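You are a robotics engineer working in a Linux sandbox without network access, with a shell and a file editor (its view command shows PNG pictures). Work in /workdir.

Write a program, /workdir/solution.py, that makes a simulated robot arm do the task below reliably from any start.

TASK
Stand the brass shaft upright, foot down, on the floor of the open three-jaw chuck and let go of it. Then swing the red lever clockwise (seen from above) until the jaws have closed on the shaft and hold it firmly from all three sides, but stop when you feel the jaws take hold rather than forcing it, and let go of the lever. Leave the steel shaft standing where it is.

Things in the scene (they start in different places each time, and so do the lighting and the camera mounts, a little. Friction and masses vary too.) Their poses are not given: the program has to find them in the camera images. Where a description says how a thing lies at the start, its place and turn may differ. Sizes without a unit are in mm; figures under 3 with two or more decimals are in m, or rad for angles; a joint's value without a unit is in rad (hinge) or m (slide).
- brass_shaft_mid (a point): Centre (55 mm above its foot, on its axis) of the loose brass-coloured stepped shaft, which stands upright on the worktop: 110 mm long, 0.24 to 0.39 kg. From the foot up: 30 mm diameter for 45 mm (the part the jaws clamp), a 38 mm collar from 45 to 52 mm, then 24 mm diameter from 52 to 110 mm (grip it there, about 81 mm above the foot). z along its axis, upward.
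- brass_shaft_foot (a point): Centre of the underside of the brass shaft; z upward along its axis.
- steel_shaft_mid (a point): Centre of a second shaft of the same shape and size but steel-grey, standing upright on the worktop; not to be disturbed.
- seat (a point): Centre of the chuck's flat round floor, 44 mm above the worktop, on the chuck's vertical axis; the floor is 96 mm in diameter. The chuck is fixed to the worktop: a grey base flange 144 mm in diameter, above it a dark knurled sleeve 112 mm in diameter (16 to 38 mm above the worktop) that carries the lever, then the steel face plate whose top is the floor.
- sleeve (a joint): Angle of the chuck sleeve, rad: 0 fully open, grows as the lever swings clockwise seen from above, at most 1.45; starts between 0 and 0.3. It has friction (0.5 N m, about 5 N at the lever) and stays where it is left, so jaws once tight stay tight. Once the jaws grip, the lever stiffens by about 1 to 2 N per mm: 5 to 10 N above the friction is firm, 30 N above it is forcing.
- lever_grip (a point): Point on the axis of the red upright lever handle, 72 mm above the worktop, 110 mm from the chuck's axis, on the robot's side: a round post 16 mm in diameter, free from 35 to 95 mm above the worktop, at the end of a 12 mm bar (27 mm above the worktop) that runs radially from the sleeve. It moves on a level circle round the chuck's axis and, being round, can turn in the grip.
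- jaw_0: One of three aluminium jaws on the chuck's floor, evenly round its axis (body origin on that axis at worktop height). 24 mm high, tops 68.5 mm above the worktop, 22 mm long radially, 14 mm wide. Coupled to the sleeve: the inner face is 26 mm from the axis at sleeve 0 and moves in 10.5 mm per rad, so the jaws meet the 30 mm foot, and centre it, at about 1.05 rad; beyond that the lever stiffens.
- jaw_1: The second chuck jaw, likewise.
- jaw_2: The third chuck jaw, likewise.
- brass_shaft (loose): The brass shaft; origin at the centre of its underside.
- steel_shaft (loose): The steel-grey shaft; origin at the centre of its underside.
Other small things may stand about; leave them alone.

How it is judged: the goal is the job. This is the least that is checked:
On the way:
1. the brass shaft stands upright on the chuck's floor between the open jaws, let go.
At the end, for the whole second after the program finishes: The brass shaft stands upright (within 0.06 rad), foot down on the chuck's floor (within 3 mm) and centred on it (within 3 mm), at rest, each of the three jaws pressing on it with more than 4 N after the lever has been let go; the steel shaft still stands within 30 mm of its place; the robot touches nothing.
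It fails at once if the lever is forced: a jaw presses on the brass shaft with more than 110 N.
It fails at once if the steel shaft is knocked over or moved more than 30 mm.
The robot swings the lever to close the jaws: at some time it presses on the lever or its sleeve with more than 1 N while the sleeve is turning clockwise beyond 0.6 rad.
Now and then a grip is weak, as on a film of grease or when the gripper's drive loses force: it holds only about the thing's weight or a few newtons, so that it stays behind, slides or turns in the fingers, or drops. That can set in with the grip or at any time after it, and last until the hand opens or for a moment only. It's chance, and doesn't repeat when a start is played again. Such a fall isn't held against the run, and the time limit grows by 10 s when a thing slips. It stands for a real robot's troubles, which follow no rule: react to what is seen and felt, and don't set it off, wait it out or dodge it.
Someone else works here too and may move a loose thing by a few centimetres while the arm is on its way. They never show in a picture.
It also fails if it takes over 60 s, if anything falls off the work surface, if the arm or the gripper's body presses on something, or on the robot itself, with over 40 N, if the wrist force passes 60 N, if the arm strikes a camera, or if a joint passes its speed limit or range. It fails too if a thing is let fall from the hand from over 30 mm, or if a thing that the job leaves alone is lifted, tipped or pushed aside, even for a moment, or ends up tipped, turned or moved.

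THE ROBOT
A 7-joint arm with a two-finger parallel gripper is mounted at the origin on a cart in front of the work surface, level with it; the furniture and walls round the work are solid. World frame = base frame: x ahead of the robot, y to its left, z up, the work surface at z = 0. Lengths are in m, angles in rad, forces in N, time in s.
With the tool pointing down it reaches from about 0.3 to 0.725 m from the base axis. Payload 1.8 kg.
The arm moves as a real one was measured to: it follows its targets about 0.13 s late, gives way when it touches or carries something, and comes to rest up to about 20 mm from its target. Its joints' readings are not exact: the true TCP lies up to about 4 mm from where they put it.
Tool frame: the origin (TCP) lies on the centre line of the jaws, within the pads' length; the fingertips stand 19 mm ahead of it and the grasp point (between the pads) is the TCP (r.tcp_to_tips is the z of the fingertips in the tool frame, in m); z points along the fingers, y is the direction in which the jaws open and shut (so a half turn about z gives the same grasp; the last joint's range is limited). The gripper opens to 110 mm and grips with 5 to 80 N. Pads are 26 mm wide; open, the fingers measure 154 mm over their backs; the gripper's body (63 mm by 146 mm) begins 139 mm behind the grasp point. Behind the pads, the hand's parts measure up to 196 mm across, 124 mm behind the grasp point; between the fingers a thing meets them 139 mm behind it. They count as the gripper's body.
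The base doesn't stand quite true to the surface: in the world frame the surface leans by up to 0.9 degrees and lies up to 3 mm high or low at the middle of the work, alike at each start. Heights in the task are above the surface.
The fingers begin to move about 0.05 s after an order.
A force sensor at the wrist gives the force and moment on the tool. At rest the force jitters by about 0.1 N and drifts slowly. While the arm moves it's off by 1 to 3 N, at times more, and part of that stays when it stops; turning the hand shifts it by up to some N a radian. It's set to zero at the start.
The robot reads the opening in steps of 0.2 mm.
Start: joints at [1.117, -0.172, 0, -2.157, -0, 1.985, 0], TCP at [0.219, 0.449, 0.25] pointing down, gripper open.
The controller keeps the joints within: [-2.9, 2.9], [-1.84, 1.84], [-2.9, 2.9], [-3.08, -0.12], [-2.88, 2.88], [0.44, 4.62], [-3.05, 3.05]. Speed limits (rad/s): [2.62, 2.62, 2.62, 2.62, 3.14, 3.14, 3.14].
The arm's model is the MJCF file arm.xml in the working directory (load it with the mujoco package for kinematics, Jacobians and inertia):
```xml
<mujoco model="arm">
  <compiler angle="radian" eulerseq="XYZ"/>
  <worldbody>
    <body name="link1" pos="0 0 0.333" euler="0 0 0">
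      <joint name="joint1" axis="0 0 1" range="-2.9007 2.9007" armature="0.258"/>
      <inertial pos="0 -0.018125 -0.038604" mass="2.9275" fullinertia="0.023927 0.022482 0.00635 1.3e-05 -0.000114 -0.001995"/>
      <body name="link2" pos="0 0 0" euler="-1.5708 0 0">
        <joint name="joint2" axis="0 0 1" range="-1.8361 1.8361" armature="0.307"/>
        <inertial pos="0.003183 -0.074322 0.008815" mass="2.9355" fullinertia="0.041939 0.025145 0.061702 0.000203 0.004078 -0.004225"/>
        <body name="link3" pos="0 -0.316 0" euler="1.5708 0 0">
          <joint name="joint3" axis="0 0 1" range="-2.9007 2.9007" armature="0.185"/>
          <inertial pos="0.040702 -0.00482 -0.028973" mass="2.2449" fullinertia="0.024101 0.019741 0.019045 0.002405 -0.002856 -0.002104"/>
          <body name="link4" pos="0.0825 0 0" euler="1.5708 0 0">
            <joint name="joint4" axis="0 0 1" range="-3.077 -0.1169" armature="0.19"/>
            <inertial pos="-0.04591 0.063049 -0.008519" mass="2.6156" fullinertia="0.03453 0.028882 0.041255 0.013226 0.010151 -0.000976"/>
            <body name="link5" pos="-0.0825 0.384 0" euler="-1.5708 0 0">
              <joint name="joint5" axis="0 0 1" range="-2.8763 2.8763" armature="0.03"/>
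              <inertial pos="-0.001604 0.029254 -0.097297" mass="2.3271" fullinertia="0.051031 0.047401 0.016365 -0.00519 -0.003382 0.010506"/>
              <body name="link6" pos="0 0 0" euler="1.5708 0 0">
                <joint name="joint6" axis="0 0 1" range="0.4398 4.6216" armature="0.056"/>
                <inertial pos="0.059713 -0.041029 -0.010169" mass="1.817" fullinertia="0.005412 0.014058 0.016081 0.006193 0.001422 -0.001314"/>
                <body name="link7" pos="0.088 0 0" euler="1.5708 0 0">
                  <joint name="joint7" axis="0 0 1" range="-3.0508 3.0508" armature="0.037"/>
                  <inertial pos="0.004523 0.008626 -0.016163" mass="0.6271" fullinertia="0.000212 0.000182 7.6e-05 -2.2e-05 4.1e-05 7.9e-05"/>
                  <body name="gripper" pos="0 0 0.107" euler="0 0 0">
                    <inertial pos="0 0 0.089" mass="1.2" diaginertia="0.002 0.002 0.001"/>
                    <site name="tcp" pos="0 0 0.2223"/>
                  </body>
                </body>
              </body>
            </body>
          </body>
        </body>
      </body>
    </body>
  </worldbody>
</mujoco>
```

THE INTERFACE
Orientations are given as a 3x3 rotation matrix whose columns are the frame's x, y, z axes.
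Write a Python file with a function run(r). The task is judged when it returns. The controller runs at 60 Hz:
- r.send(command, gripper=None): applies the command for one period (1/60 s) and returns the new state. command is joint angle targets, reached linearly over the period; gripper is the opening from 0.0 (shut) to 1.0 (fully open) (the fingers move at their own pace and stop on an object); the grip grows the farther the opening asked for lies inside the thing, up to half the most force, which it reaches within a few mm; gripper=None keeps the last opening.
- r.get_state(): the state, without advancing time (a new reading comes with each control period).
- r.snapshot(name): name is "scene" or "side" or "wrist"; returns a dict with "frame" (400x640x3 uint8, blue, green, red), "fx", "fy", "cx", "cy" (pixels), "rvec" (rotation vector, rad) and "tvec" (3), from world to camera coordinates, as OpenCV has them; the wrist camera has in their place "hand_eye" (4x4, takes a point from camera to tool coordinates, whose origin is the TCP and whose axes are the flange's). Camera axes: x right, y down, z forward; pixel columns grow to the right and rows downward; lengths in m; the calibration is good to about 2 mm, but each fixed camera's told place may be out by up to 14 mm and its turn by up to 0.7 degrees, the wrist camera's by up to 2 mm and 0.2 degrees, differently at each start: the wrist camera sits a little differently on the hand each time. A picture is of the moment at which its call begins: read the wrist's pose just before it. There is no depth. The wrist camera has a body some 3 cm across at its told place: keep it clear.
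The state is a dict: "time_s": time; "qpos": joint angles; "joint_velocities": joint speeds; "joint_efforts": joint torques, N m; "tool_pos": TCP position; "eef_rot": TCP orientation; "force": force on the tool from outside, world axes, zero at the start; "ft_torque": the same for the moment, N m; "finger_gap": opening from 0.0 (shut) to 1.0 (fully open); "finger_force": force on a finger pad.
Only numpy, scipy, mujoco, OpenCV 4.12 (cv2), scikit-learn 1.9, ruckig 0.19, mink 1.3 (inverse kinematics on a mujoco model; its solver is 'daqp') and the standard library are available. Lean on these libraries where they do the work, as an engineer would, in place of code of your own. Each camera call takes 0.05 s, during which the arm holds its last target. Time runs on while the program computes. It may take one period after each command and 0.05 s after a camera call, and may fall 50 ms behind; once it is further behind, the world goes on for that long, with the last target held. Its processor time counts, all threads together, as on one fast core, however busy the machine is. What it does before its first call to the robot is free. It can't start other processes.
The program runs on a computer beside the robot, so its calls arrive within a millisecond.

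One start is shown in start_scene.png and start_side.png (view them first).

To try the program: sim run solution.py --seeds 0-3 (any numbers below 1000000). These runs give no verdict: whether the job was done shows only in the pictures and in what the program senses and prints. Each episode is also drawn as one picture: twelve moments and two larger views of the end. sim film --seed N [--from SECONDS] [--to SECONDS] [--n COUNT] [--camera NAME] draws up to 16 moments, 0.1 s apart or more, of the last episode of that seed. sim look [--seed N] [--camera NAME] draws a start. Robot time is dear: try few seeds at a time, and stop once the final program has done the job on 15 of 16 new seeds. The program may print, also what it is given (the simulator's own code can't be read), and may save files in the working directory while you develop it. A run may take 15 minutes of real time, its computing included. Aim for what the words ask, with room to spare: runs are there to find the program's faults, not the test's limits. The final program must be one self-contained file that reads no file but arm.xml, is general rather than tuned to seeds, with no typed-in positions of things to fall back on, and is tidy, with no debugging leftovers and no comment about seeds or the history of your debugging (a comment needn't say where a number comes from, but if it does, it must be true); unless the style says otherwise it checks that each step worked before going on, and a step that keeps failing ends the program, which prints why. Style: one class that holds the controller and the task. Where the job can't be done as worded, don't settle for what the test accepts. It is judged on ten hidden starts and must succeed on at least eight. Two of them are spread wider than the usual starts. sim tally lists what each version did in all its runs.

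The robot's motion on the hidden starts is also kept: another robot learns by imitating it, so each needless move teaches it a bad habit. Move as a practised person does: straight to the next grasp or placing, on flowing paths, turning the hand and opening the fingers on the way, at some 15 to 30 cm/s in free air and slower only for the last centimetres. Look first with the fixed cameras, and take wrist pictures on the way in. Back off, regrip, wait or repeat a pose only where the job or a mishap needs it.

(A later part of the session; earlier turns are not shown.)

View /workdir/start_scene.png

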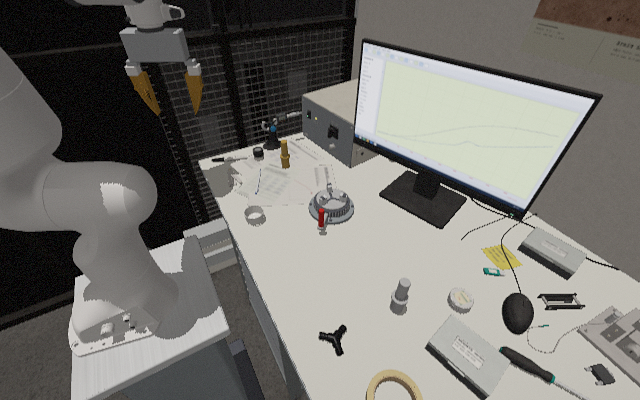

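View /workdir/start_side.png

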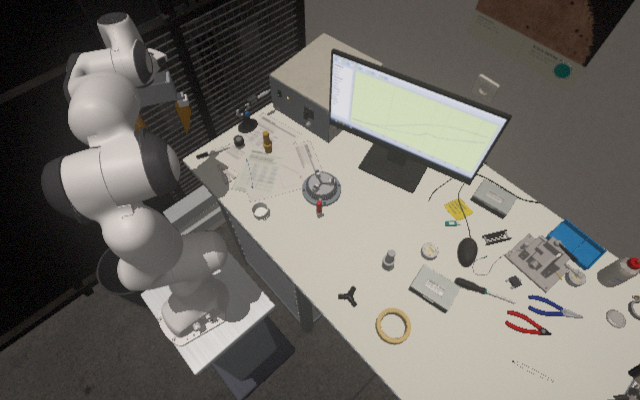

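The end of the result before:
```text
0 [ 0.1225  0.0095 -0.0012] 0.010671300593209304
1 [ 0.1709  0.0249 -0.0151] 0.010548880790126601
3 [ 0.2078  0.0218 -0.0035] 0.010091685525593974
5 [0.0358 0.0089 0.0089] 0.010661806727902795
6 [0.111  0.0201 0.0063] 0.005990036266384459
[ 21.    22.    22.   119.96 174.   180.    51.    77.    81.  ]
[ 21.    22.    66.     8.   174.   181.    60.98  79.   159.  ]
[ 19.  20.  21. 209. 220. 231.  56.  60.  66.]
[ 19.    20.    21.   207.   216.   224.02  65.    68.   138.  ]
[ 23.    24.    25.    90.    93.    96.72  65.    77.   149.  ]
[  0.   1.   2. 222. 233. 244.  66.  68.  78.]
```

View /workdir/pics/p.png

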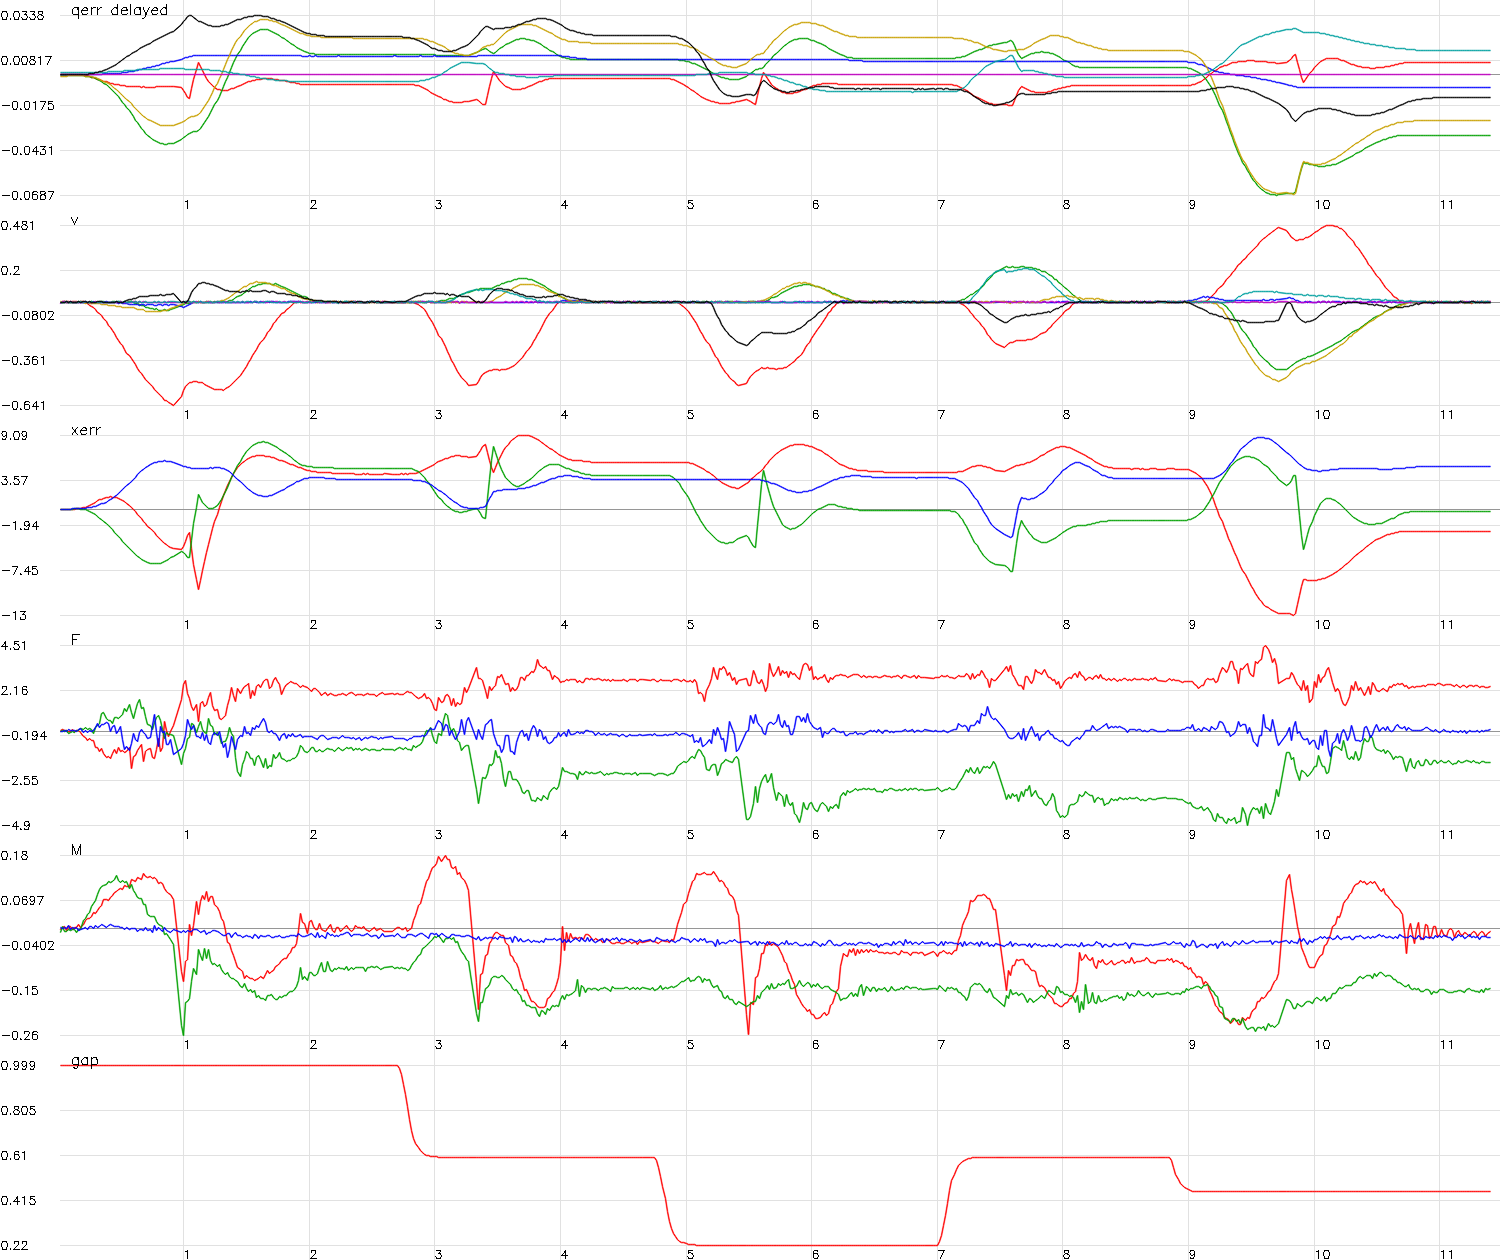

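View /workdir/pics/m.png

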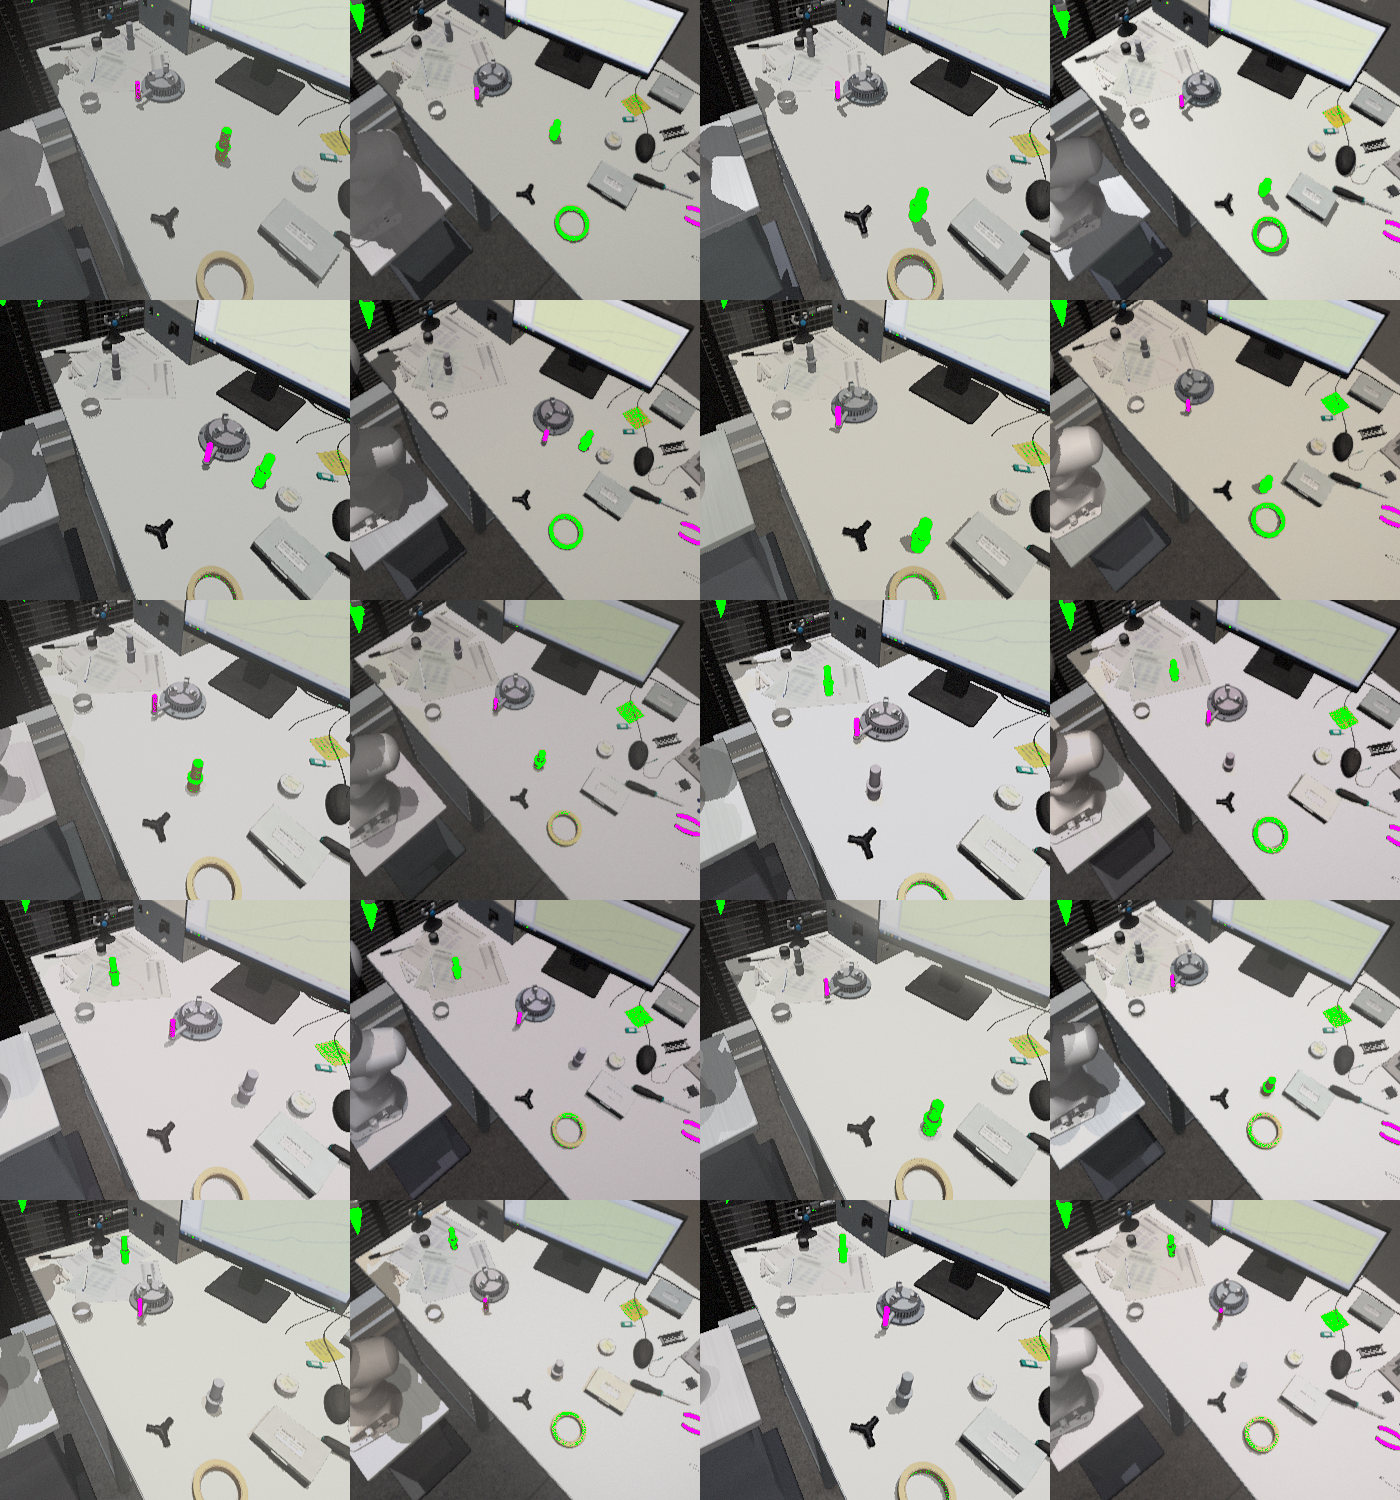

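```bash
cd /workdir; cat > dev/ident.py <<'E'
import pickle,numpy as np,mujoco
np.set_printoptions(precision=3,suppress=True,linewidth=150)
log,pics=pickle.load(open('data/fly.pkl','rb'))
m=mujoco.MjModel.from_xml_path('arm.xml');d=mujoco.MjData(m)
t=np.array([l[2]['time_s'] for l in log]); g=lambda k:np.array([l[2][k] for l in log]); qc=np.array([l[1] for l in log])
q=g('qpos');v=g('joint_velocities');tau=g('joint_efforts')
from scipy.ndimage import gaussian_filter1d as G
a=np.gradient(G(v,2,axis=0),t,axis=0)
for back in (0,.1,.2223):
 for dl in (0,1,2):
  A=[];b=[];fr=[]
  for i in range(3,len(t)):
    if t[i]-t[i-3]>.06: continue
    d.qpos=q[i];d.qvel=v[i];mujoco.mj_forward(m,d);J=np.zeros((6,7));p=d.site_xpos[0]-back*d.site_xmat[0].reshape(3,3)[:,2];mujoco.mj_jac(m,d,J[:3],J[3:],p,m.nbody-1)
    e=qc[i-dl]-q[i];P=J[:3].T@J[:3];Q=J[3:].T@J[3:]
    A.append(np.c_[np.diag(e),P@e,Q@e,-np.diag(v[i]),-P@v[i],-Q@v[i],np.eye(7)]);b.append(tau[i]-d.qfrc_bias)
    Ma=np.zeros(7);mujoco.mj_mulM(m,d,Ma,a[i]);fr.append((b[-1]-Ma,v[i]))
  A=np.vstack(A);b=np.hstack(b);c=np.linalg.lstsq(A,b)[0];print(back,dl,np.std(A@c-b),c[:9],c[9:18])
fr=np.array(fr)
for j in range(7):
    k=abs(fr[:,1,j])>.02
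    if k.sum()>5: print(j,np.linalg.lstsq(np.c_[np.sign(fr[k,1,j]),fr[k,1,j],np.ones(k.sum())],fr[k,0,j])[0])
E
python dev/ident.py; python - <<'E'
import pickle,cv2,numpy as np
d=pickle.load(open('/workdir/data/cap0.pkl','rb'))
def ray(n,u,v):
    c=d[n]; R=cv2.Rodrigues(c['rvec'])[0]; w=R.T@np.array([(u-c['cx'])/c['fx'],(v-c['cy'])/c['fy'],1]); return -R.T@c['tvec'],w/np.linalg.norm(w)
def tri(a,b):
    A=0;B=0
    for o,w in(ray('scene',a[0]/2,a[1]/2),ray('side',b[0]/2,b[1]/2-400)): P=np.eye(3)-np.outer(w,w);A=A+P;B=B+P@o
    return np.linalg.solve(A,B).round(3)
print('mon TL',tri((734,42),(653,890)),'TR',tri((1230,139),(1017,1018)),'BL',tri((717,255),(650,1042)),'box',tri((617,163),(528,942)),'stand',tri((559,233),(483,1023)))
E
```

```text
0 0 0.18608109803051773 [  46.656   50.259   56.208   16.308 4232.866   48.915   10.065  267.438    9.622] [ 6.755  8.013 -6.444  4.861  3.731  7.374  1.235 29.54   1.152]
0 1 0.18388176523833 [  56.255   52.031   54.286   14.78  3972.123   55.942    9.348  308.913   10.785] [ 7.172  7.788 -9.299  4.688  4.454  7.789  0.994 30.233  1.145]
0 2 0.2015000718771065 [  66.363   53.665   52.28    12.688 3665.407   63.232    8.581  351.528   11.745] [  7.303   7.438 -12.898   4.432   5.402   7.967   0.745  29.648   1.066]
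0.1 0 0.1329263390832224 [  36.808   42.979   54.495   18.358 2989.889   42.986   10.732  306.627   10.5  ] [ 5.482  7.218  2.122  5.281  2.175  6.052  1.312 33.47   1.424]
0.1 1 0.12113518492410566 [  44.75    43.566   52.274   16.884 2656.369   48.864    9.435  356.812   12.565] [ 5.844  6.99  -0.507  5.055  2.552  6.368  1.02  34.593  1.519]
0.1 2 0.13744025264006604 [  53.384   43.948   49.939   14.693 2279.813   55.16     7.949  410.421   14.549] [ 5.995  6.678 -4.038  4.719  3.14   6.512  0.714 34.391  1.523]
0.2223 0 0.09466320220861366 [ 30.901  31.161  51.597  25.411 504.694  23.348  12.108 329.834  10.894] [ 4.698  6.015  7.398  6.281 -1.713  2.414  1.443 35.357  1.678]
0.2223 1 0.0685318997189807 [ 37.544  29.568  49.062  24.927 112.976  25.29   10.164 385.792  13.879] [ 4.985  5.726  5.073  6.041 -1.922  2.396  1.088 36.861  1.875]
0.2223 2 0.08385003896683085 [  44.8     27.468   46.317   23.688 -317.442   27.456    7.842  447.896   16.95 ] [ 5.095  5.392  1.775  5.644 -1.98   2.316  0.713 37.146  1.967]
0 [ 0.776 -0.168  0.27 ]
1 [ 1.331  0.516 -1.478]
2 [0.18  7.105 0.392]
3 [0.808 0.54  0.766]
5 [ 0.254 -0.064  0.254]
6 [ 0.377 -0.    -0.005]
mon TL [0.7   0.182 0.454] TR [ 0.853 -0.324  0.456] BL [0.689 0.171 0.147] box [0.66  0.467 0.205] stand [0.523 0.454 0.103]
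```

```bash
cd /workdir; cat > solution.py <<'E'
"""Stand the brass shaft in the three-jaw chuck and tighten the chuck by feel.

The fixed cameras give rough places; wrist pictures taken on the way in refine them.
Motion is a sum of overlapping jerk-limited strokes, so paths flow and can be corrected
in flight.  A pose is (x, y, z, yaw, pitch); pitch 0 has the fingers pointing down.
Units: m, rad, N, s.
"""
from collections import deque
from types import SimpleNamespace

import cv2
import mink
import mujoco
import numpy as np
import ruckig
from scipy.optimize import least_squares
from scipy.spatial.transform import Rotation

UP = np.array([0.0, 0.0, 1.0])

# Turned parts are stacks of cylinders (radius, from, to); hues are OpenCV's (0 to 180).
SHAFT = SimpleNamespace(
    steps=((0.015, 0.0, 0.045), (0.019, 0.045, 0.052), (0.012, 0.052, 0.110)),
    middle=0.052, hue=20, hue_span=7)
LEVER = SimpleNamespace(steps=((0.008, 0.035, 0.095),), middle=0.065, hue=0, hue_span=8)
NECK_WIDTH, NECK_GRIP, COLLAR_RADIUS = 0.024, 0.080, 0.019
POST_WIDTH, POST_GRIP, LEVER_ARM = 0.016, 0.072, 0.110
FLOOR_HEIGHT, FLOOR_RADIUS = 0.044, 0.048
FLANGE_HEIGHT, FLANGE_RADIUS = 0.006, 0.072

# The robot.  Gains and friction are rounded from a fit to a logged free motion.
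PERIOD, SHUTTER, FULL_OPENING = 1 / 60, 0.05, 0.110
JOINT_STIFFNESS = np.diag([40.0, 30, 50, 25, 35, 25, 10])
JOINT_DAMPING = np.diag([4.0, 6, 5, 5, 3, 2, 1])
TOOL_STIFFNESS = np.diag([400.0] * 3 + [15.0] * 3)
TOOL_DAMPING = np.diag([37.0] * 3 + [2.0] * 3)
JOINT_FRICTION = np.array([0.7, 1.1, 0.4, 0.8, 0.4, 0.25, 0.35])

SPEED, ACCELERATION, JERK = 0.27, 0.7, 4.0
CREEP = 0.022                 # speed at which contact is felt for
TURN_LENGTH = 0.2             # path length that a turn of one radian counts as
CARRY_HEIGHT = 0.125          # of the foot: clears the lever and the steel shaft
FIRM = 7.0                    # lever force above friction to stop at
ATTEMPTS = 4


class ChuckLoader:
    """Controller, perception and task."""

    def __init__(self, robot):
        cv2.setNumThreads(1)
        self.model = mujoco.MjModel.from_xml_path("arm.xml")
        self.arm = mink.Configuration(self.model)
        self.tool_task = mink.FrameTask("tcp", "site", position_cost=1.0, orientation_cost=0.5)
        self.elbow_task = mink.PostureTask(self.model, cost=[0, 0, 0.02, 0, 0, 0, 0])
        self.elbow_task.set_target(np.zeros(7))
        self.limits = [mink.ConfigurationLimit(self.model, min_distance_from_limits=0.08)]

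        self.robot = robot
        self.state = robot.get_state()
        self.arm.update(self.state["qpos"])
        x_axis = self.state["eef_rot"][:, 0]
        self.base = np.r_[self.state["tool_pos"], np.arctan2(x_axis[1], x_axis[0]), 0.0]
        self.strokes = []
        self.pivot = np.zeros(3)          # the point of the tool frame that poses refer to
        self.opening = FULL_OPENING
        self.planned_time = self.now
        self.planned_speed = np.zeros(7)
        self.planned_acceleration = np.zeros(7)
        self.integral = np.zeros(7)
        self.wrenches = deque(maxlen=30)

        self.shaft = self.seat = self.lever = None
        self.held_foot = self.held_axis = None    # the gripped shaft, in the tool frame

    # ------------------------------------------------------------------ motion

    @property
    def now(self):
        return self.state["time_s"]

    @property
    def gap(self):
        return self.state["finger_gap"] * FULL_OPENING

    @property
    def goal(self):
        """The pose at which all strokes under way will end."""
        return self.base + sum(stroke.delta for stroke in self.strokes)

    @staticmethod
    def orientation(yaw, pitch):
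        return Rotation.from_euler("ZYX", [yaw, pitch, np.pi]).as_matrix()

    @staticmethod
    def azimuth(vector):
        return np.arctan2(vector[1], vector[0])

    def pose_at(self, time):
        pose = self.base.copy()
        for stroke in self.strokes:
            elapsed = min(max(time - stroke.start, 0.0), stroke.profile.duration)
            pose += stroke.delta * stroke.profile.at_time(elapsed)[0][0]
        return pose

    def stroke(self, shift=(0, 0, 0), yaw=0.0, pitch=0.0, speed=SPEED, start=0.0, end=0.0):
        """Add a straight stroke that starts and ends no sooner than given; return its end."""
        delta = np.r_[shift, yaw, pitch]
        length = max(np.linalg.norm(delta[:3]), TURN_LENGTH * np.hypot(yaw, pitch), 1e-4)
        request, profile = ruckig.InputParameter(1), ruckig.Trajectory(1)
        request.current_position, request.target_position = [0.0], [1.0]
        request.max_velocity = [speed / length]
        request.max_acceleration = [ACCELERATION / length]
        request.max_jerk = [JERK / length]
        ruckig.Ruckig(1).calculate(request, profile)
        start = max(self.now, self.planned_time, start, end - profile.duration)
        self.strokes.append(SimpleNamespace(delta=delta, profile=profile, start=start))
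        return start + profile.duration

    def steer(self, point, **options):
        """Add a level stroke that brings the goal over a point; return its end."""
        return self.stroke(np.r_[point[:2] - self.goal[:2], 0.0], **options)

    def climb(self, height, **options):
        """Add a vertical stroke that brings the goal to a height; return its end."""
        return self.stroke((height - self.goal[2]) * UP, **options)

    def halt(self, pivot=None):
        """Drop the strokes under way, and optionally refer poses to another tool point."""
        self.base, self.strokes = self.pose_at(self.planned_time), []
        if pivot is not None:
            self.base[:3] += self.orientation(*self.base[3:]) @ (pivot - self.pivot)
            self.pivot = np.array(pivot, float)

    def solve(self, arm, pose, pivot, iterations):
        """Move a model of the arm to a pose; return the error left."""
        rotation = self.orientation(*pose[3:])
        self.tool_task.set_target(mink.SE3.from_rotation_and_translation(
            mink.SO3.from_matrix(rotation), pose[:3] - rotation @ pivot))
        for _ in range(iterations):
            arm.integrate_inplace(mink.solve_ik(arm, [self.tool_task, self.elbow_task], 1.0,
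                                                "daqp", 1e-4, limits=self.limits), 1.0)
        return np.linalg.norm(self.tool_task.compute_error(arm))

    def step(self, lead=0.0):
        """One control period: inverse kinematics, feed-forward for the soft arm, PI on joints."""
        previous = self.arm.q
        error = previous + self.planned_speed * (self.now - self.planned_time) - self.state["qpos"]
        time = self.now + PERIOD + lead
        interval = max(time - self.planned_time, PERIOD)
        self.solve(self.arm, self.pose_at(time), self.pivot, 1)
        speed = (self.arm.q - previous) / interval
        acceleration = np.clip((speed - self.planned_speed) / interval, -4.0, 4.0)
        self.planned_acceleration += 0.5 * (acceleration - self.planned_acceleration)
        self.planned_time, self.planned_speed = time, speed

        jacobian, inertial = np.zeros((6, 7)), np.zeros(7)
        mujoco.mj_forward(self.model, self.arm.data)
        mujoco.mj_jacSite(self.model, self.arm.data, jacobian[:3], jacobian[3:], 0)
        mujoco.mj_mulM(self.model, self.arm.data, inertial, self.planned_acceleration)
        stiffness = JOINT_STIFFNESS + jacobian.T @ TOOL_STIFFNESS @ jacobian
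        damping = JOINT_DAMPING + jacobian.T @ TOOL_DAMPING @ jacobian
        torque = inertial + damping @ speed + JOINT_FRICTION * np.tanh(speed / 0.02)
        self.integral = np.clip(self.integral + 6.0 * error * interval, -0.12, 0.12)
        command = self.arm.q + np.linalg.solve(stiffness, torque) + 1.0 * error + self.integral

        low, high = self.model.jnt_range.T
        self.state = self.robot.send(np.clip(command, low + 0.03, high - 0.03),
                                     self.opening / FULL_OPENING)
        self.wrenches.append(np.r_[self.state["force"], self.state["ft_torque"]])

    def run_until(self, time):
        while self.now < time:
            self.step()

    def wrench(self, count=4):
        """Force and moment on the tool, averaged over the last readings."""
        return np.mean(list(self.wrenches)[-count:], axis=0)

    def holds(self, width):
        return abs(self.gap - width) < 0.004

    def grip(self, width):
        """Close the fingers; tell whether they stopped on something of the given width."""
        self.opening = 0.0
        gaps, deadline = deque(maxlen=5), self.now + 1.0
        self.run_until(self.now + 0.1)
        while self.now < deadline and (len(gaps) < gaps.maxlen or np.ptp(gaps) > 0.0005):
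            self.step()
            gaps.append(self.gap)
        return self.holds(width)

    def release(self, opening):
        clear = min(self.gap + 0.008, opening - 0.002)
        self.opening, deadline = opening, self.now + 1.5
        while self.gap < clear:
            if self.now > deadline:
                raise RuntimeError("the fingers do not open")
            self.step()

    # -------------------------------------------------------------- perception

    def look(self, name):
        """Take a picture; return it with its camera and the pixels the fingers leave free."""
        if self.strokes:
            self.step(lead=SHUTTER / 2)   # the target is held while the picture is taken
        state = self.robot.get_state()
        shot = self.robot.snapshot(name)
        self.state = self.robot.get_state()
        return self.make_view(shot, state)

    def make_view(self, shot, state):
        view = SimpleNamespace(
            frame=shot["frame"], free=np.ones(shot["frame"].shape[:2], np.uint8),
            focal=np.array([shot["fx"], shot["fy"]]), centre=np.array([shot["cx"], shot["cy"]]),
            tool_pos=state["tool_pos"], tool_rot=state["eef_rot"])
        if "hand_eye" not in shot:
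            view.rotation = cv2.Rodrigues(np.asarray(shot["rvec"], float))[0].T
            view.origin = -view.rotation @ shot["tvec"]
            return view
        hand_eye = np.asarray(shot["hand_eye"])
        view.rotation = view.tool_rot @ hand_eye[:3, :3]
        view.origin = view.tool_pos + view.tool_rot @ hand_eye[:3, 3]
        inner = state["finger_gap"] * FULL_OPENING / 2 - 0.002
        sections = ((0.021, 0.015, 0.009), (-0.055, 0.020, 0.042), (-0.125, 0.020, 0.055))
        for side in (-1, 1):
            corners = np.array([(x, side * (inner + y), z) for z, half_width, thickness in sections
                                for x in (-half_width, half_width) for y in (0, thickness)])
            pixels = self.project(view, corners @ view.tool_rot.T + view.tool_pos)
            cv2.fillConvexPoly(view.free, cv2.convexHull(pixels.astype(np.int32)), 0)
        return view

    @staticmethod
    def project(view, points):
        local = (points - view.origin) @ view.rotation
        return local[..., :2] / np.maximum(local[..., 2:], 0.01) * view.focal + view.centre

    @staticmethod
    def back_project(view, pixels, height):
        """Points at a given height that appear at the pixels."""
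        flat = (pixels - view.centre) / view.focal
        rays = np.concatenate([flat, np.ones_like(flat[..., :1])], axis=-1) @ view.rotation.T
        return view.origin + rays * (height - view.origin[2]) / rays[..., 2:]

    @staticmethod
    def circle(count):
        angles = np.arange(count) * 2 * np.pi / count
        return np.stack([np.cos(angles), np.sin(angles), np.zeros(count)], axis=1)

    def outlines(self, view, part, foot, axis):
        """One convex image polygon for each cylinder of a part."""
        quaternion, turn = np.zeros(4), np.zeros(9)
        mujoco.mju_quatZ2Vec(quaternion, axis)
        mujoco.mju_quat2Mat(turn, quaternion)
        rim = self.circle(24) @ turn.reshape(3, 3).T
        polygons = []
        for radius, low, high in part.steps:
            ring = foot + radius * rim
            pixels = self.project(view, np.vstack([ring + low * axis, ring + high * axis]))
            order = cv2.convexHull(pixels.astype(np.float32), returnPoints=False)
            polygons.append(pixels[order[:, 0]])
        return polygons

    def overlap(self, view, part, blob, foot, axis):
        """Intersection over union of a blob and the visible silhouette of a part."""
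        drawn = np.zeros_like(view.free)
        for polygon in self.outlines(view, part, foot, axis):
            cv2.fillConvexPoly(drawn, np.round(polygon * 16).astype(np.int32), 1, shift=4)
        drawn &= view.free
        shared = int(drawn[blob.pixels[:, 1], blob.pixels[:, 0]].sum())
        return shared / (cv2.countNonZero(drawn) + len(blob.pixels) - shared)

    @staticmethod
    def blobs(view, part, saturations):
        """Patches of a part's colour, each with the stretch of its edge that is not hidden."""
        hsv = cv2.cvtColor(view.frame, cv2.COLOR_BGR2HSV)
        hues = (abs((np.arange(256) - part.hue + 90) % 180 - 90) <= part.hue_span).astype(np.uint8)
        coloured = cv2.LUT(hsv[..., 0], hues) & view.free & (hsv[..., 2] > 25)
        clear = cv2.erode(view.free, np.ones((5, 5), np.uint8), borderValue=0)
        for saturation in saturations:
            mask = cv2.morphologyEx(coloured & (hsv[..., 1] > saturation), cv2.MORPH_CLOSE,
                                    np.ones((3, 3), np.uint8))
            for contour in cv2.findContours(mask, cv2.RETR_EXTERNAL, cv2.CHAIN_APPROX_NONE)[0]:
                if cv2.contourArea(contour) < 15:
                    continue
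                x, y, width, height = cv2.boundingRect(contour)
                inside = cv2.drawContours(np.zeros((height, width), np.uint8), [contour], 0, 1,
                                          cv2.FILLED, offset=(-x, -y))
                pixels = cv2.findNonZero(inside & mask[y:y + height, x:x + width])[:, 0] + (x, y)
                edge = contour[:, 0]
                yield SimpleNamespace(pixels=pixels, edge=edge[clear[edge[:, 1], edge[:, 0]] > 0])

    def fit(self, view, part, blob, place, spread):
        """Fit a part's outline to a blob's edge.

        `place` maps offsets from a first guess to (foot, axis); `spread` is their likely size.
        """
        edge = blob.edge[::max(1, len(blob.edge) // 60)].astype(float)

        def residuals(scaled):
            distances = []
            for polygon in self.outlines(view, part, *place(scaled * spread)):
                normals = (np.roll(polygon, -1, axis=0) - polygon)[:, ::-1] * (1, -1)
                normals /= np.linalg.norm(normals, axis=1, keepdims=True) + 1e-9
                distances.append((edge @ normals.T - (polygon * normals).sum(axis=1)).max(axis=1))
            # The centres of edge pixels lie half a pixel inside the outline.
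            return np.concatenate([np.min(distances, axis=0) + 0.5, scaled])

        result = least_squares(residuals, np.zeros(len(spread)), loss="soft_l1", ftol=1e-3,
                               max_nfev=12)
        foot, axis = place(result.x * spread)
        return SimpleNamespace(foot=foot, axis=axis, seen=len(blob.edge),
                               score=self.overlap(view, part, blob, foot, axis))

    def find_upright(self, view, part, saturations, near=None, within=0.0):
        """The best match for a standing part, near a given foot or else anywhere in reach."""
        level = 0.0 if near is None else near[2]
        guesses = []
        for blob in self.blobs(view, part, saturations):
            middle = self.back_project(view, blob.pixels.mean(axis=0), level + part.middle)
            foot = middle - part.middle * UP
            if self.in_reach(foot) and (near is None or np.linalg.norm(foot - near) < within):
                guesses.append((self.overlap(view, part, blob, foot, UP), blob, foot))
        if not guesses:
            return SimpleNamespace(score=0.0)
        _, blob, foot = max(guesses, key=lambda guess: guess[0])
        spread = np.array([0.01, 0.01, 1e-4 if near is None else 0.002])
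        return self.fit(view, part, blob, lambda offset: (foot + offset, UP), spread)

    @staticmethod
    def in_reach(point):
        return point[0] > 0.2 and 0.25 < np.hypot(*point[:2]) < 0.8

    def brightness(self, view):
        """A function giving log brightness at world points; NaN where something hides them."""
        hsv = cv2.cvtColor(view.frame, cv2.COLOR_BGR2HSV)
        coloured = cv2.dilate(cv2.inRange(hsv, (0, 110, 35), (180, 255, 255)), np.ones((5, 5)))
        grey = np.log(cv2.cvtColor(view.frame, cv2.COLOR_BGR2GRAY).astype(np.float32) + 5)
        grey[(coloured > 0) | (view.free == 0)] = np.nan

        def sample(points):
            pixels = self.project(view, points).astype(np.float32)
            return cv2.remap(grey, pixels, None, cv2.INTER_LINEAR, borderValue=np.nan)
        return sample

    def best_seat(self, sample, candidates, band):
        """The candidate with a bright floor in a dark rim and a dark flange on the worktop."""
        score, directions = 0.0, self.circle(40)
        for radius, height, sign in ((FLOOR_RADIUS, FLOOR_HEIGHT, 1),
                                     (FLANGE_RADIUS, FLANGE_HEIGHT, -1)):
            centres = candidates[:, None] + (height - FLOOR_HEIGHT) * UP
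            contrast = (sample(centres + (radius - band) * directions)
                        - sample(centres + (radius + band) * directions))
            score = score + np.nan_to_num(np.tanh(sign * contrast / 0.2)).mean(axis=1) / 2
        return candidates[np.argmax(score)], score.max()

    @staticmethod
    def grid(centre, reach, pitch):
        steps = np.arange(-reach, reach + pitch / 2, pitch)
        return centre + np.stack(np.meshgrid(steps, steps, [0.0]), axis=-1).reshape(-1, 3)

    def survey(self):
        """Rough places of the shaft, the lever and the chuck from the fixed cameras."""
        shafts, levers, seats = [], [], []
        for name in ("scene", "side"):
            view = self.look(name)
            shaft = self.find_upright(view, SHAFT, (50, 70, 95, 125))
            lever = self.find_upright(view, LEVER, (60, 90, 125))
            if shaft.score > 0.6:
                shafts.append((shaft.score, shaft.foot))
            if lever.score > 0.45:
                levers.append((lever.score, lever.foot))
                offsets = self.grid(np.zeros(3), 0.12, 0.003)
                on_ring = abs(np.linalg.norm(offsets, axis=1) - LEVER_ARM) < 0.008
                candidates = lever.foot + FLOOR_HEIGHT * UP + offsets[on_ring]
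                seat, score = self.best_seat(self.brightness(view), candidates, 0.004)
                if score > 0.25:
                    seats.append((lever.score, seat))
        if not (shafts and seats):
            return False
        self.shaft = SimpleNamespace(foot=self.agree(shafts), axis=UP)
        self.lever, self.seat = self.agree(levers), self.agree(seats)
        self.seat_measured = False
        return True

    @staticmethod
    def agree(sightings):
        """Mean of the (score, point) sightings that agree with the best one."""
        best = max(sightings, key=lambda sighting: sighting[0])[1]
        return np.mean([p for _, p in sightings if np.linalg.norm(p - best) < 0.06], axis=0)

    def measure_seat(self, view):
        """Refine the seat from the floor's rim in a wrist picture; tell whether it showed."""
        sample = self.brightness(view)
        candidates = self.grid(self.seat, 0.009 if self.seat_measured else 0.036, 0.003)
        seat, score = self.best_seat(sample, candidates, 0.0025)
        if score < 0.2:
            return False
        directions = self.circle(120)
        radii = FLOOR_RADIUS + np.linspace(-0.005, 0.005, 41)
        profiles = np.exp(sample(seat + directions[:, None] * radii[:, None]))
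        drops = (profiles[:, :-4] - profiles[:, 4:]) / profiles.mean(axis=1, keepdims=True)
        drops = np.nan_to_num(drops)
        sharp = drops.max(axis=1) > 0.12
        rim = (seat + directions * radii[2 + drops.argmax(axis=1), None])[sharp]
        pixels = self.project(view, rim)

        def residuals(centre):
            spokes = self.back_project(view, pixels, centre[2]) - centre
            return np.r_[(np.linalg.norm(spokes, axis=1) - FLOOR_RADIUS) / 0.0004,
                         (centre[2] - FLOOR_HEIGHT) / 0.004]

        result = least_squares(residuals, seat, loss="cauchy", x_scale=0.001, max_nfev=20)
        if np.sum(abs(result.fun[:-1]) < 1.5) < 30 or abs(result.x[2] - FLOOR_HEIGHT) > 0.015:
            return False
        self.lever = self.lever + result.x - self.seat
        self.seat, self.seat_measured = result.x, True
        return True

    def measure_held(self, view):
        """Update where the shaft sits in the fingers; tell whether it showed there."""
        foot, tilt = self.held_foot, np.arctan2(self.held_axis[0], -self.held_axis[2])
        neck = foot + NECK_GRIP * self.held_axis

        def place(offset):
            axis = np.array([np.sin(tilt + offset[3]), 0.0, -np.cos(tilt + offset[3])])
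            local = neck + offset[:3] - NECK_GRIP * axis
            return view.tool_pos + view.tool_rot @ local, view.tool_rot @ axis

        guess = place(np.zeros(4))
        blob = max(self.blobs(view, SHAFT, (110,)), default=None,
                   key=lambda blob: self.overlap(view, SHAFT, blob, *guess))
        if blob is None:
            return False
        held = self.fit(view, SHAFT, blob, place, np.array([0.002, 0.001, 0.005, 0.03]))
        if held.score < 0.75:
            return False
        self.held_foot = view.tool_rot.T @ (held.foot - view.tool_pos)
        self.held_axis = view.tool_rot.T @ held.axis
        return True

    # -------------------------------------------------------------------- task
E
cat > dev/vis.py <<'E'
import sys,pickle,time,cv2,numpy as np
sys.path.insert(0,'.')
from solution import *
np.set_printoptions(precision=4,suppress=True,linewidth=170)
class R:
    def __init__(s,d): s.d=d
    def get_state(s): return s.d['state']
    def snapshot(s,n): return s.d[n]
def draw(c,v,fits=()):
    f=v.frame.copy(); cv2.drawContours(f,cv2.findContours(1-v.free,0,1)[0],-1,(255,255,0),1)
    for p in c.project(v,c.seat+.048*c.circle(30)): cv2.circle(f,tuple(np.round(p).astype(int)),0,(0,255,0),-1)
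    for part,x in fits:
        if x.score>0:
            for p in c.outlines(v,part,x.foot,x.axis): cv2.polylines(f,[np.round(p).astype('i4')],True,(0,255,0))
    return f
if __name__=='__main__':
  for k in list(range(1,10))+[0]:
    c=ChuckLoader(R(pickle.load(open(f'data/cap{k}.pkl','rb'))));t=time.process_time();ok=c.survey();t=time.process_time()-t
    sc=[]
    for n in('scene','side'):
        v=c.look(n); l=c.find_upright(v,LEVER,(60,90,125));sc+=[c.find_upright(v,SHAFT,(50,70,95,125)).score,l.score,c.best_seat(c.brightness(v),c.grid(c.seat,.03,.003),.004)[1]]
    print(k,ok,round(t,3),c.shaft.foot[:2],c.seat[:2],c.lever[:2],round(c.azimuth(c.seat-c.lever),2),np.round(sc,2))
  o=[]
  for p in pickle.load(open('data/fly.pkl','rb'))[1]:
    v=c.make_view(p,p['state']);t0=time.process_time();ok=c.measure_seat(v);t1=time.process_time();s=c.find_upright(v,SHAFT,(110,),c.shaft.foot,.1);t2=time.process_time();l=c.find_upright(v,LEVER,(130,),c.lever,.05)
    print(ok,c.seat,round(s.score,2),getattr(s,'foot',0),round(l.score,2),getattr(l,'foot',0),round(t1-t0,3),round(t2-t1,3)); o.append(draw(c,v,[(SHAFT,s),(LEVER,l)]))
  cv2.imwrite('pics/m.png',np.vstack([np.hstack([o[a],o[b]]) for a,b in((1,4),(5,7),(8,9))]))
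E
OMP_NUM_THREADS=1 python dev/vis.py
```

View /workdir/pics/m.png

```text
1 True 0.067 [ 0.4563 -0.3362] [0.5684 0.0793] [0.4604 0.0628] 0.15 [0.87 0.67 0.52 0.89 0.75 0.7 ]
2 True 0.075 [ 0.6213 -0.2909] [ 0.619  -0.1461] [ 0.5245 -0.1956] 0.48 [0.87 0.84 0.52 0.88 0.8  0.75]
3 True 0.095 [ 0.4358 -0.3787] [0.5218 0.0401] [ 0.4363 -0.0214] 0.62 [0.9  0.85 0.46 0.92 0.84 0.67]
4 True 0.096 [ 0.454  -0.2536] [0.5863 0.    ] [ 0.4798 -0.012 ] 0.11 [0.89 0.68 0.5  0.9  0.64 0.7 ]
5 True 0.098 [0.497  0.1765] [ 0.573 -0.032] [ 0.4665 -0.053 ] 0.19 [0.79 0.76 0.57 0.86 0.78 0.75]
6 True 0.092 [0.4674 0.2346] [ 0.6088 -0.0524] [ 0.5008 -0.0764] 0.22 [0.8  0.78 0.58 0.83 0.76 0.75]
7 True 0.096 [ 0.4576 -0.3613] [0.5648 0.1514] [0.4628 0.1199] 0.3 [0.88 0.69 0.39 0.87 0.81 0.58]
8 True 0.105 [0.5662 0.2995] [0.5443 0.0726] [0.4633 0.0021] 0.72 [0.8  0.89 0.54 0.81 0.73 0.74]
9 True 0.1 [0.5718 0.278 ] [ 0.6079 -0.0216] [ 0.5164 -0.0741] 0.52 [0.8  0.81 0.53 0.79 0.64 0.68]
0 True 0.098 [ 0.5404 -0.2155] [0.547  0.0925] [0.4435 0.0625] 0.28 [0.9  0.72 0.49 0.87 0.8  0.68]
False [0.547  0.0925 0.044 ] 0.0 0 0.0 0 0.014 0.002
True [0.553  0.0935 0.0432] 0.0 0 0.0 0 0.021 0.003
True [0.5532 0.0932 0.042 ] 0.0 0 0.87 [ 0.448   0.0601 -0.0019] 0.011 0.003
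True [0.5531 0.0942 0.0409] 0.63 [ 0.5447 -0.2205 -0.0136] 0.89 [ 0.4439  0.06   -0.0135] 0.007 0.029
True [0.5533 0.095  0.0402] 0.95 [ 0.5431 -0.2241 -0.009 ] 0.0 0 0.01 0.014
True [0.5537 0.0964 0.0402] 0.95 [ 0.5435 -0.2192 -0.0095] 0.0 0 0.011 0.018
True [0.5537 0.0968 0.0398] 0.95 [ 0.5438 -0.2183 -0.0075] 0.0 0 0.01 0.017
False [0.5537 0.0968 0.0398] 0.96 [ 0.5445 -0.2161 -0.0038] 0.0 0 0.003 0.016
True [0.5536 0.0953 0.0428] 0.96 [ 0.5433 -0.2199 -0.0083] 0.0 0 0.012 0.019
True [0.5535 0.0936 0.0412] 0.0 0 0.91 [ 0.4442  0.0593 -0.018 ] 0.009 0.002
```

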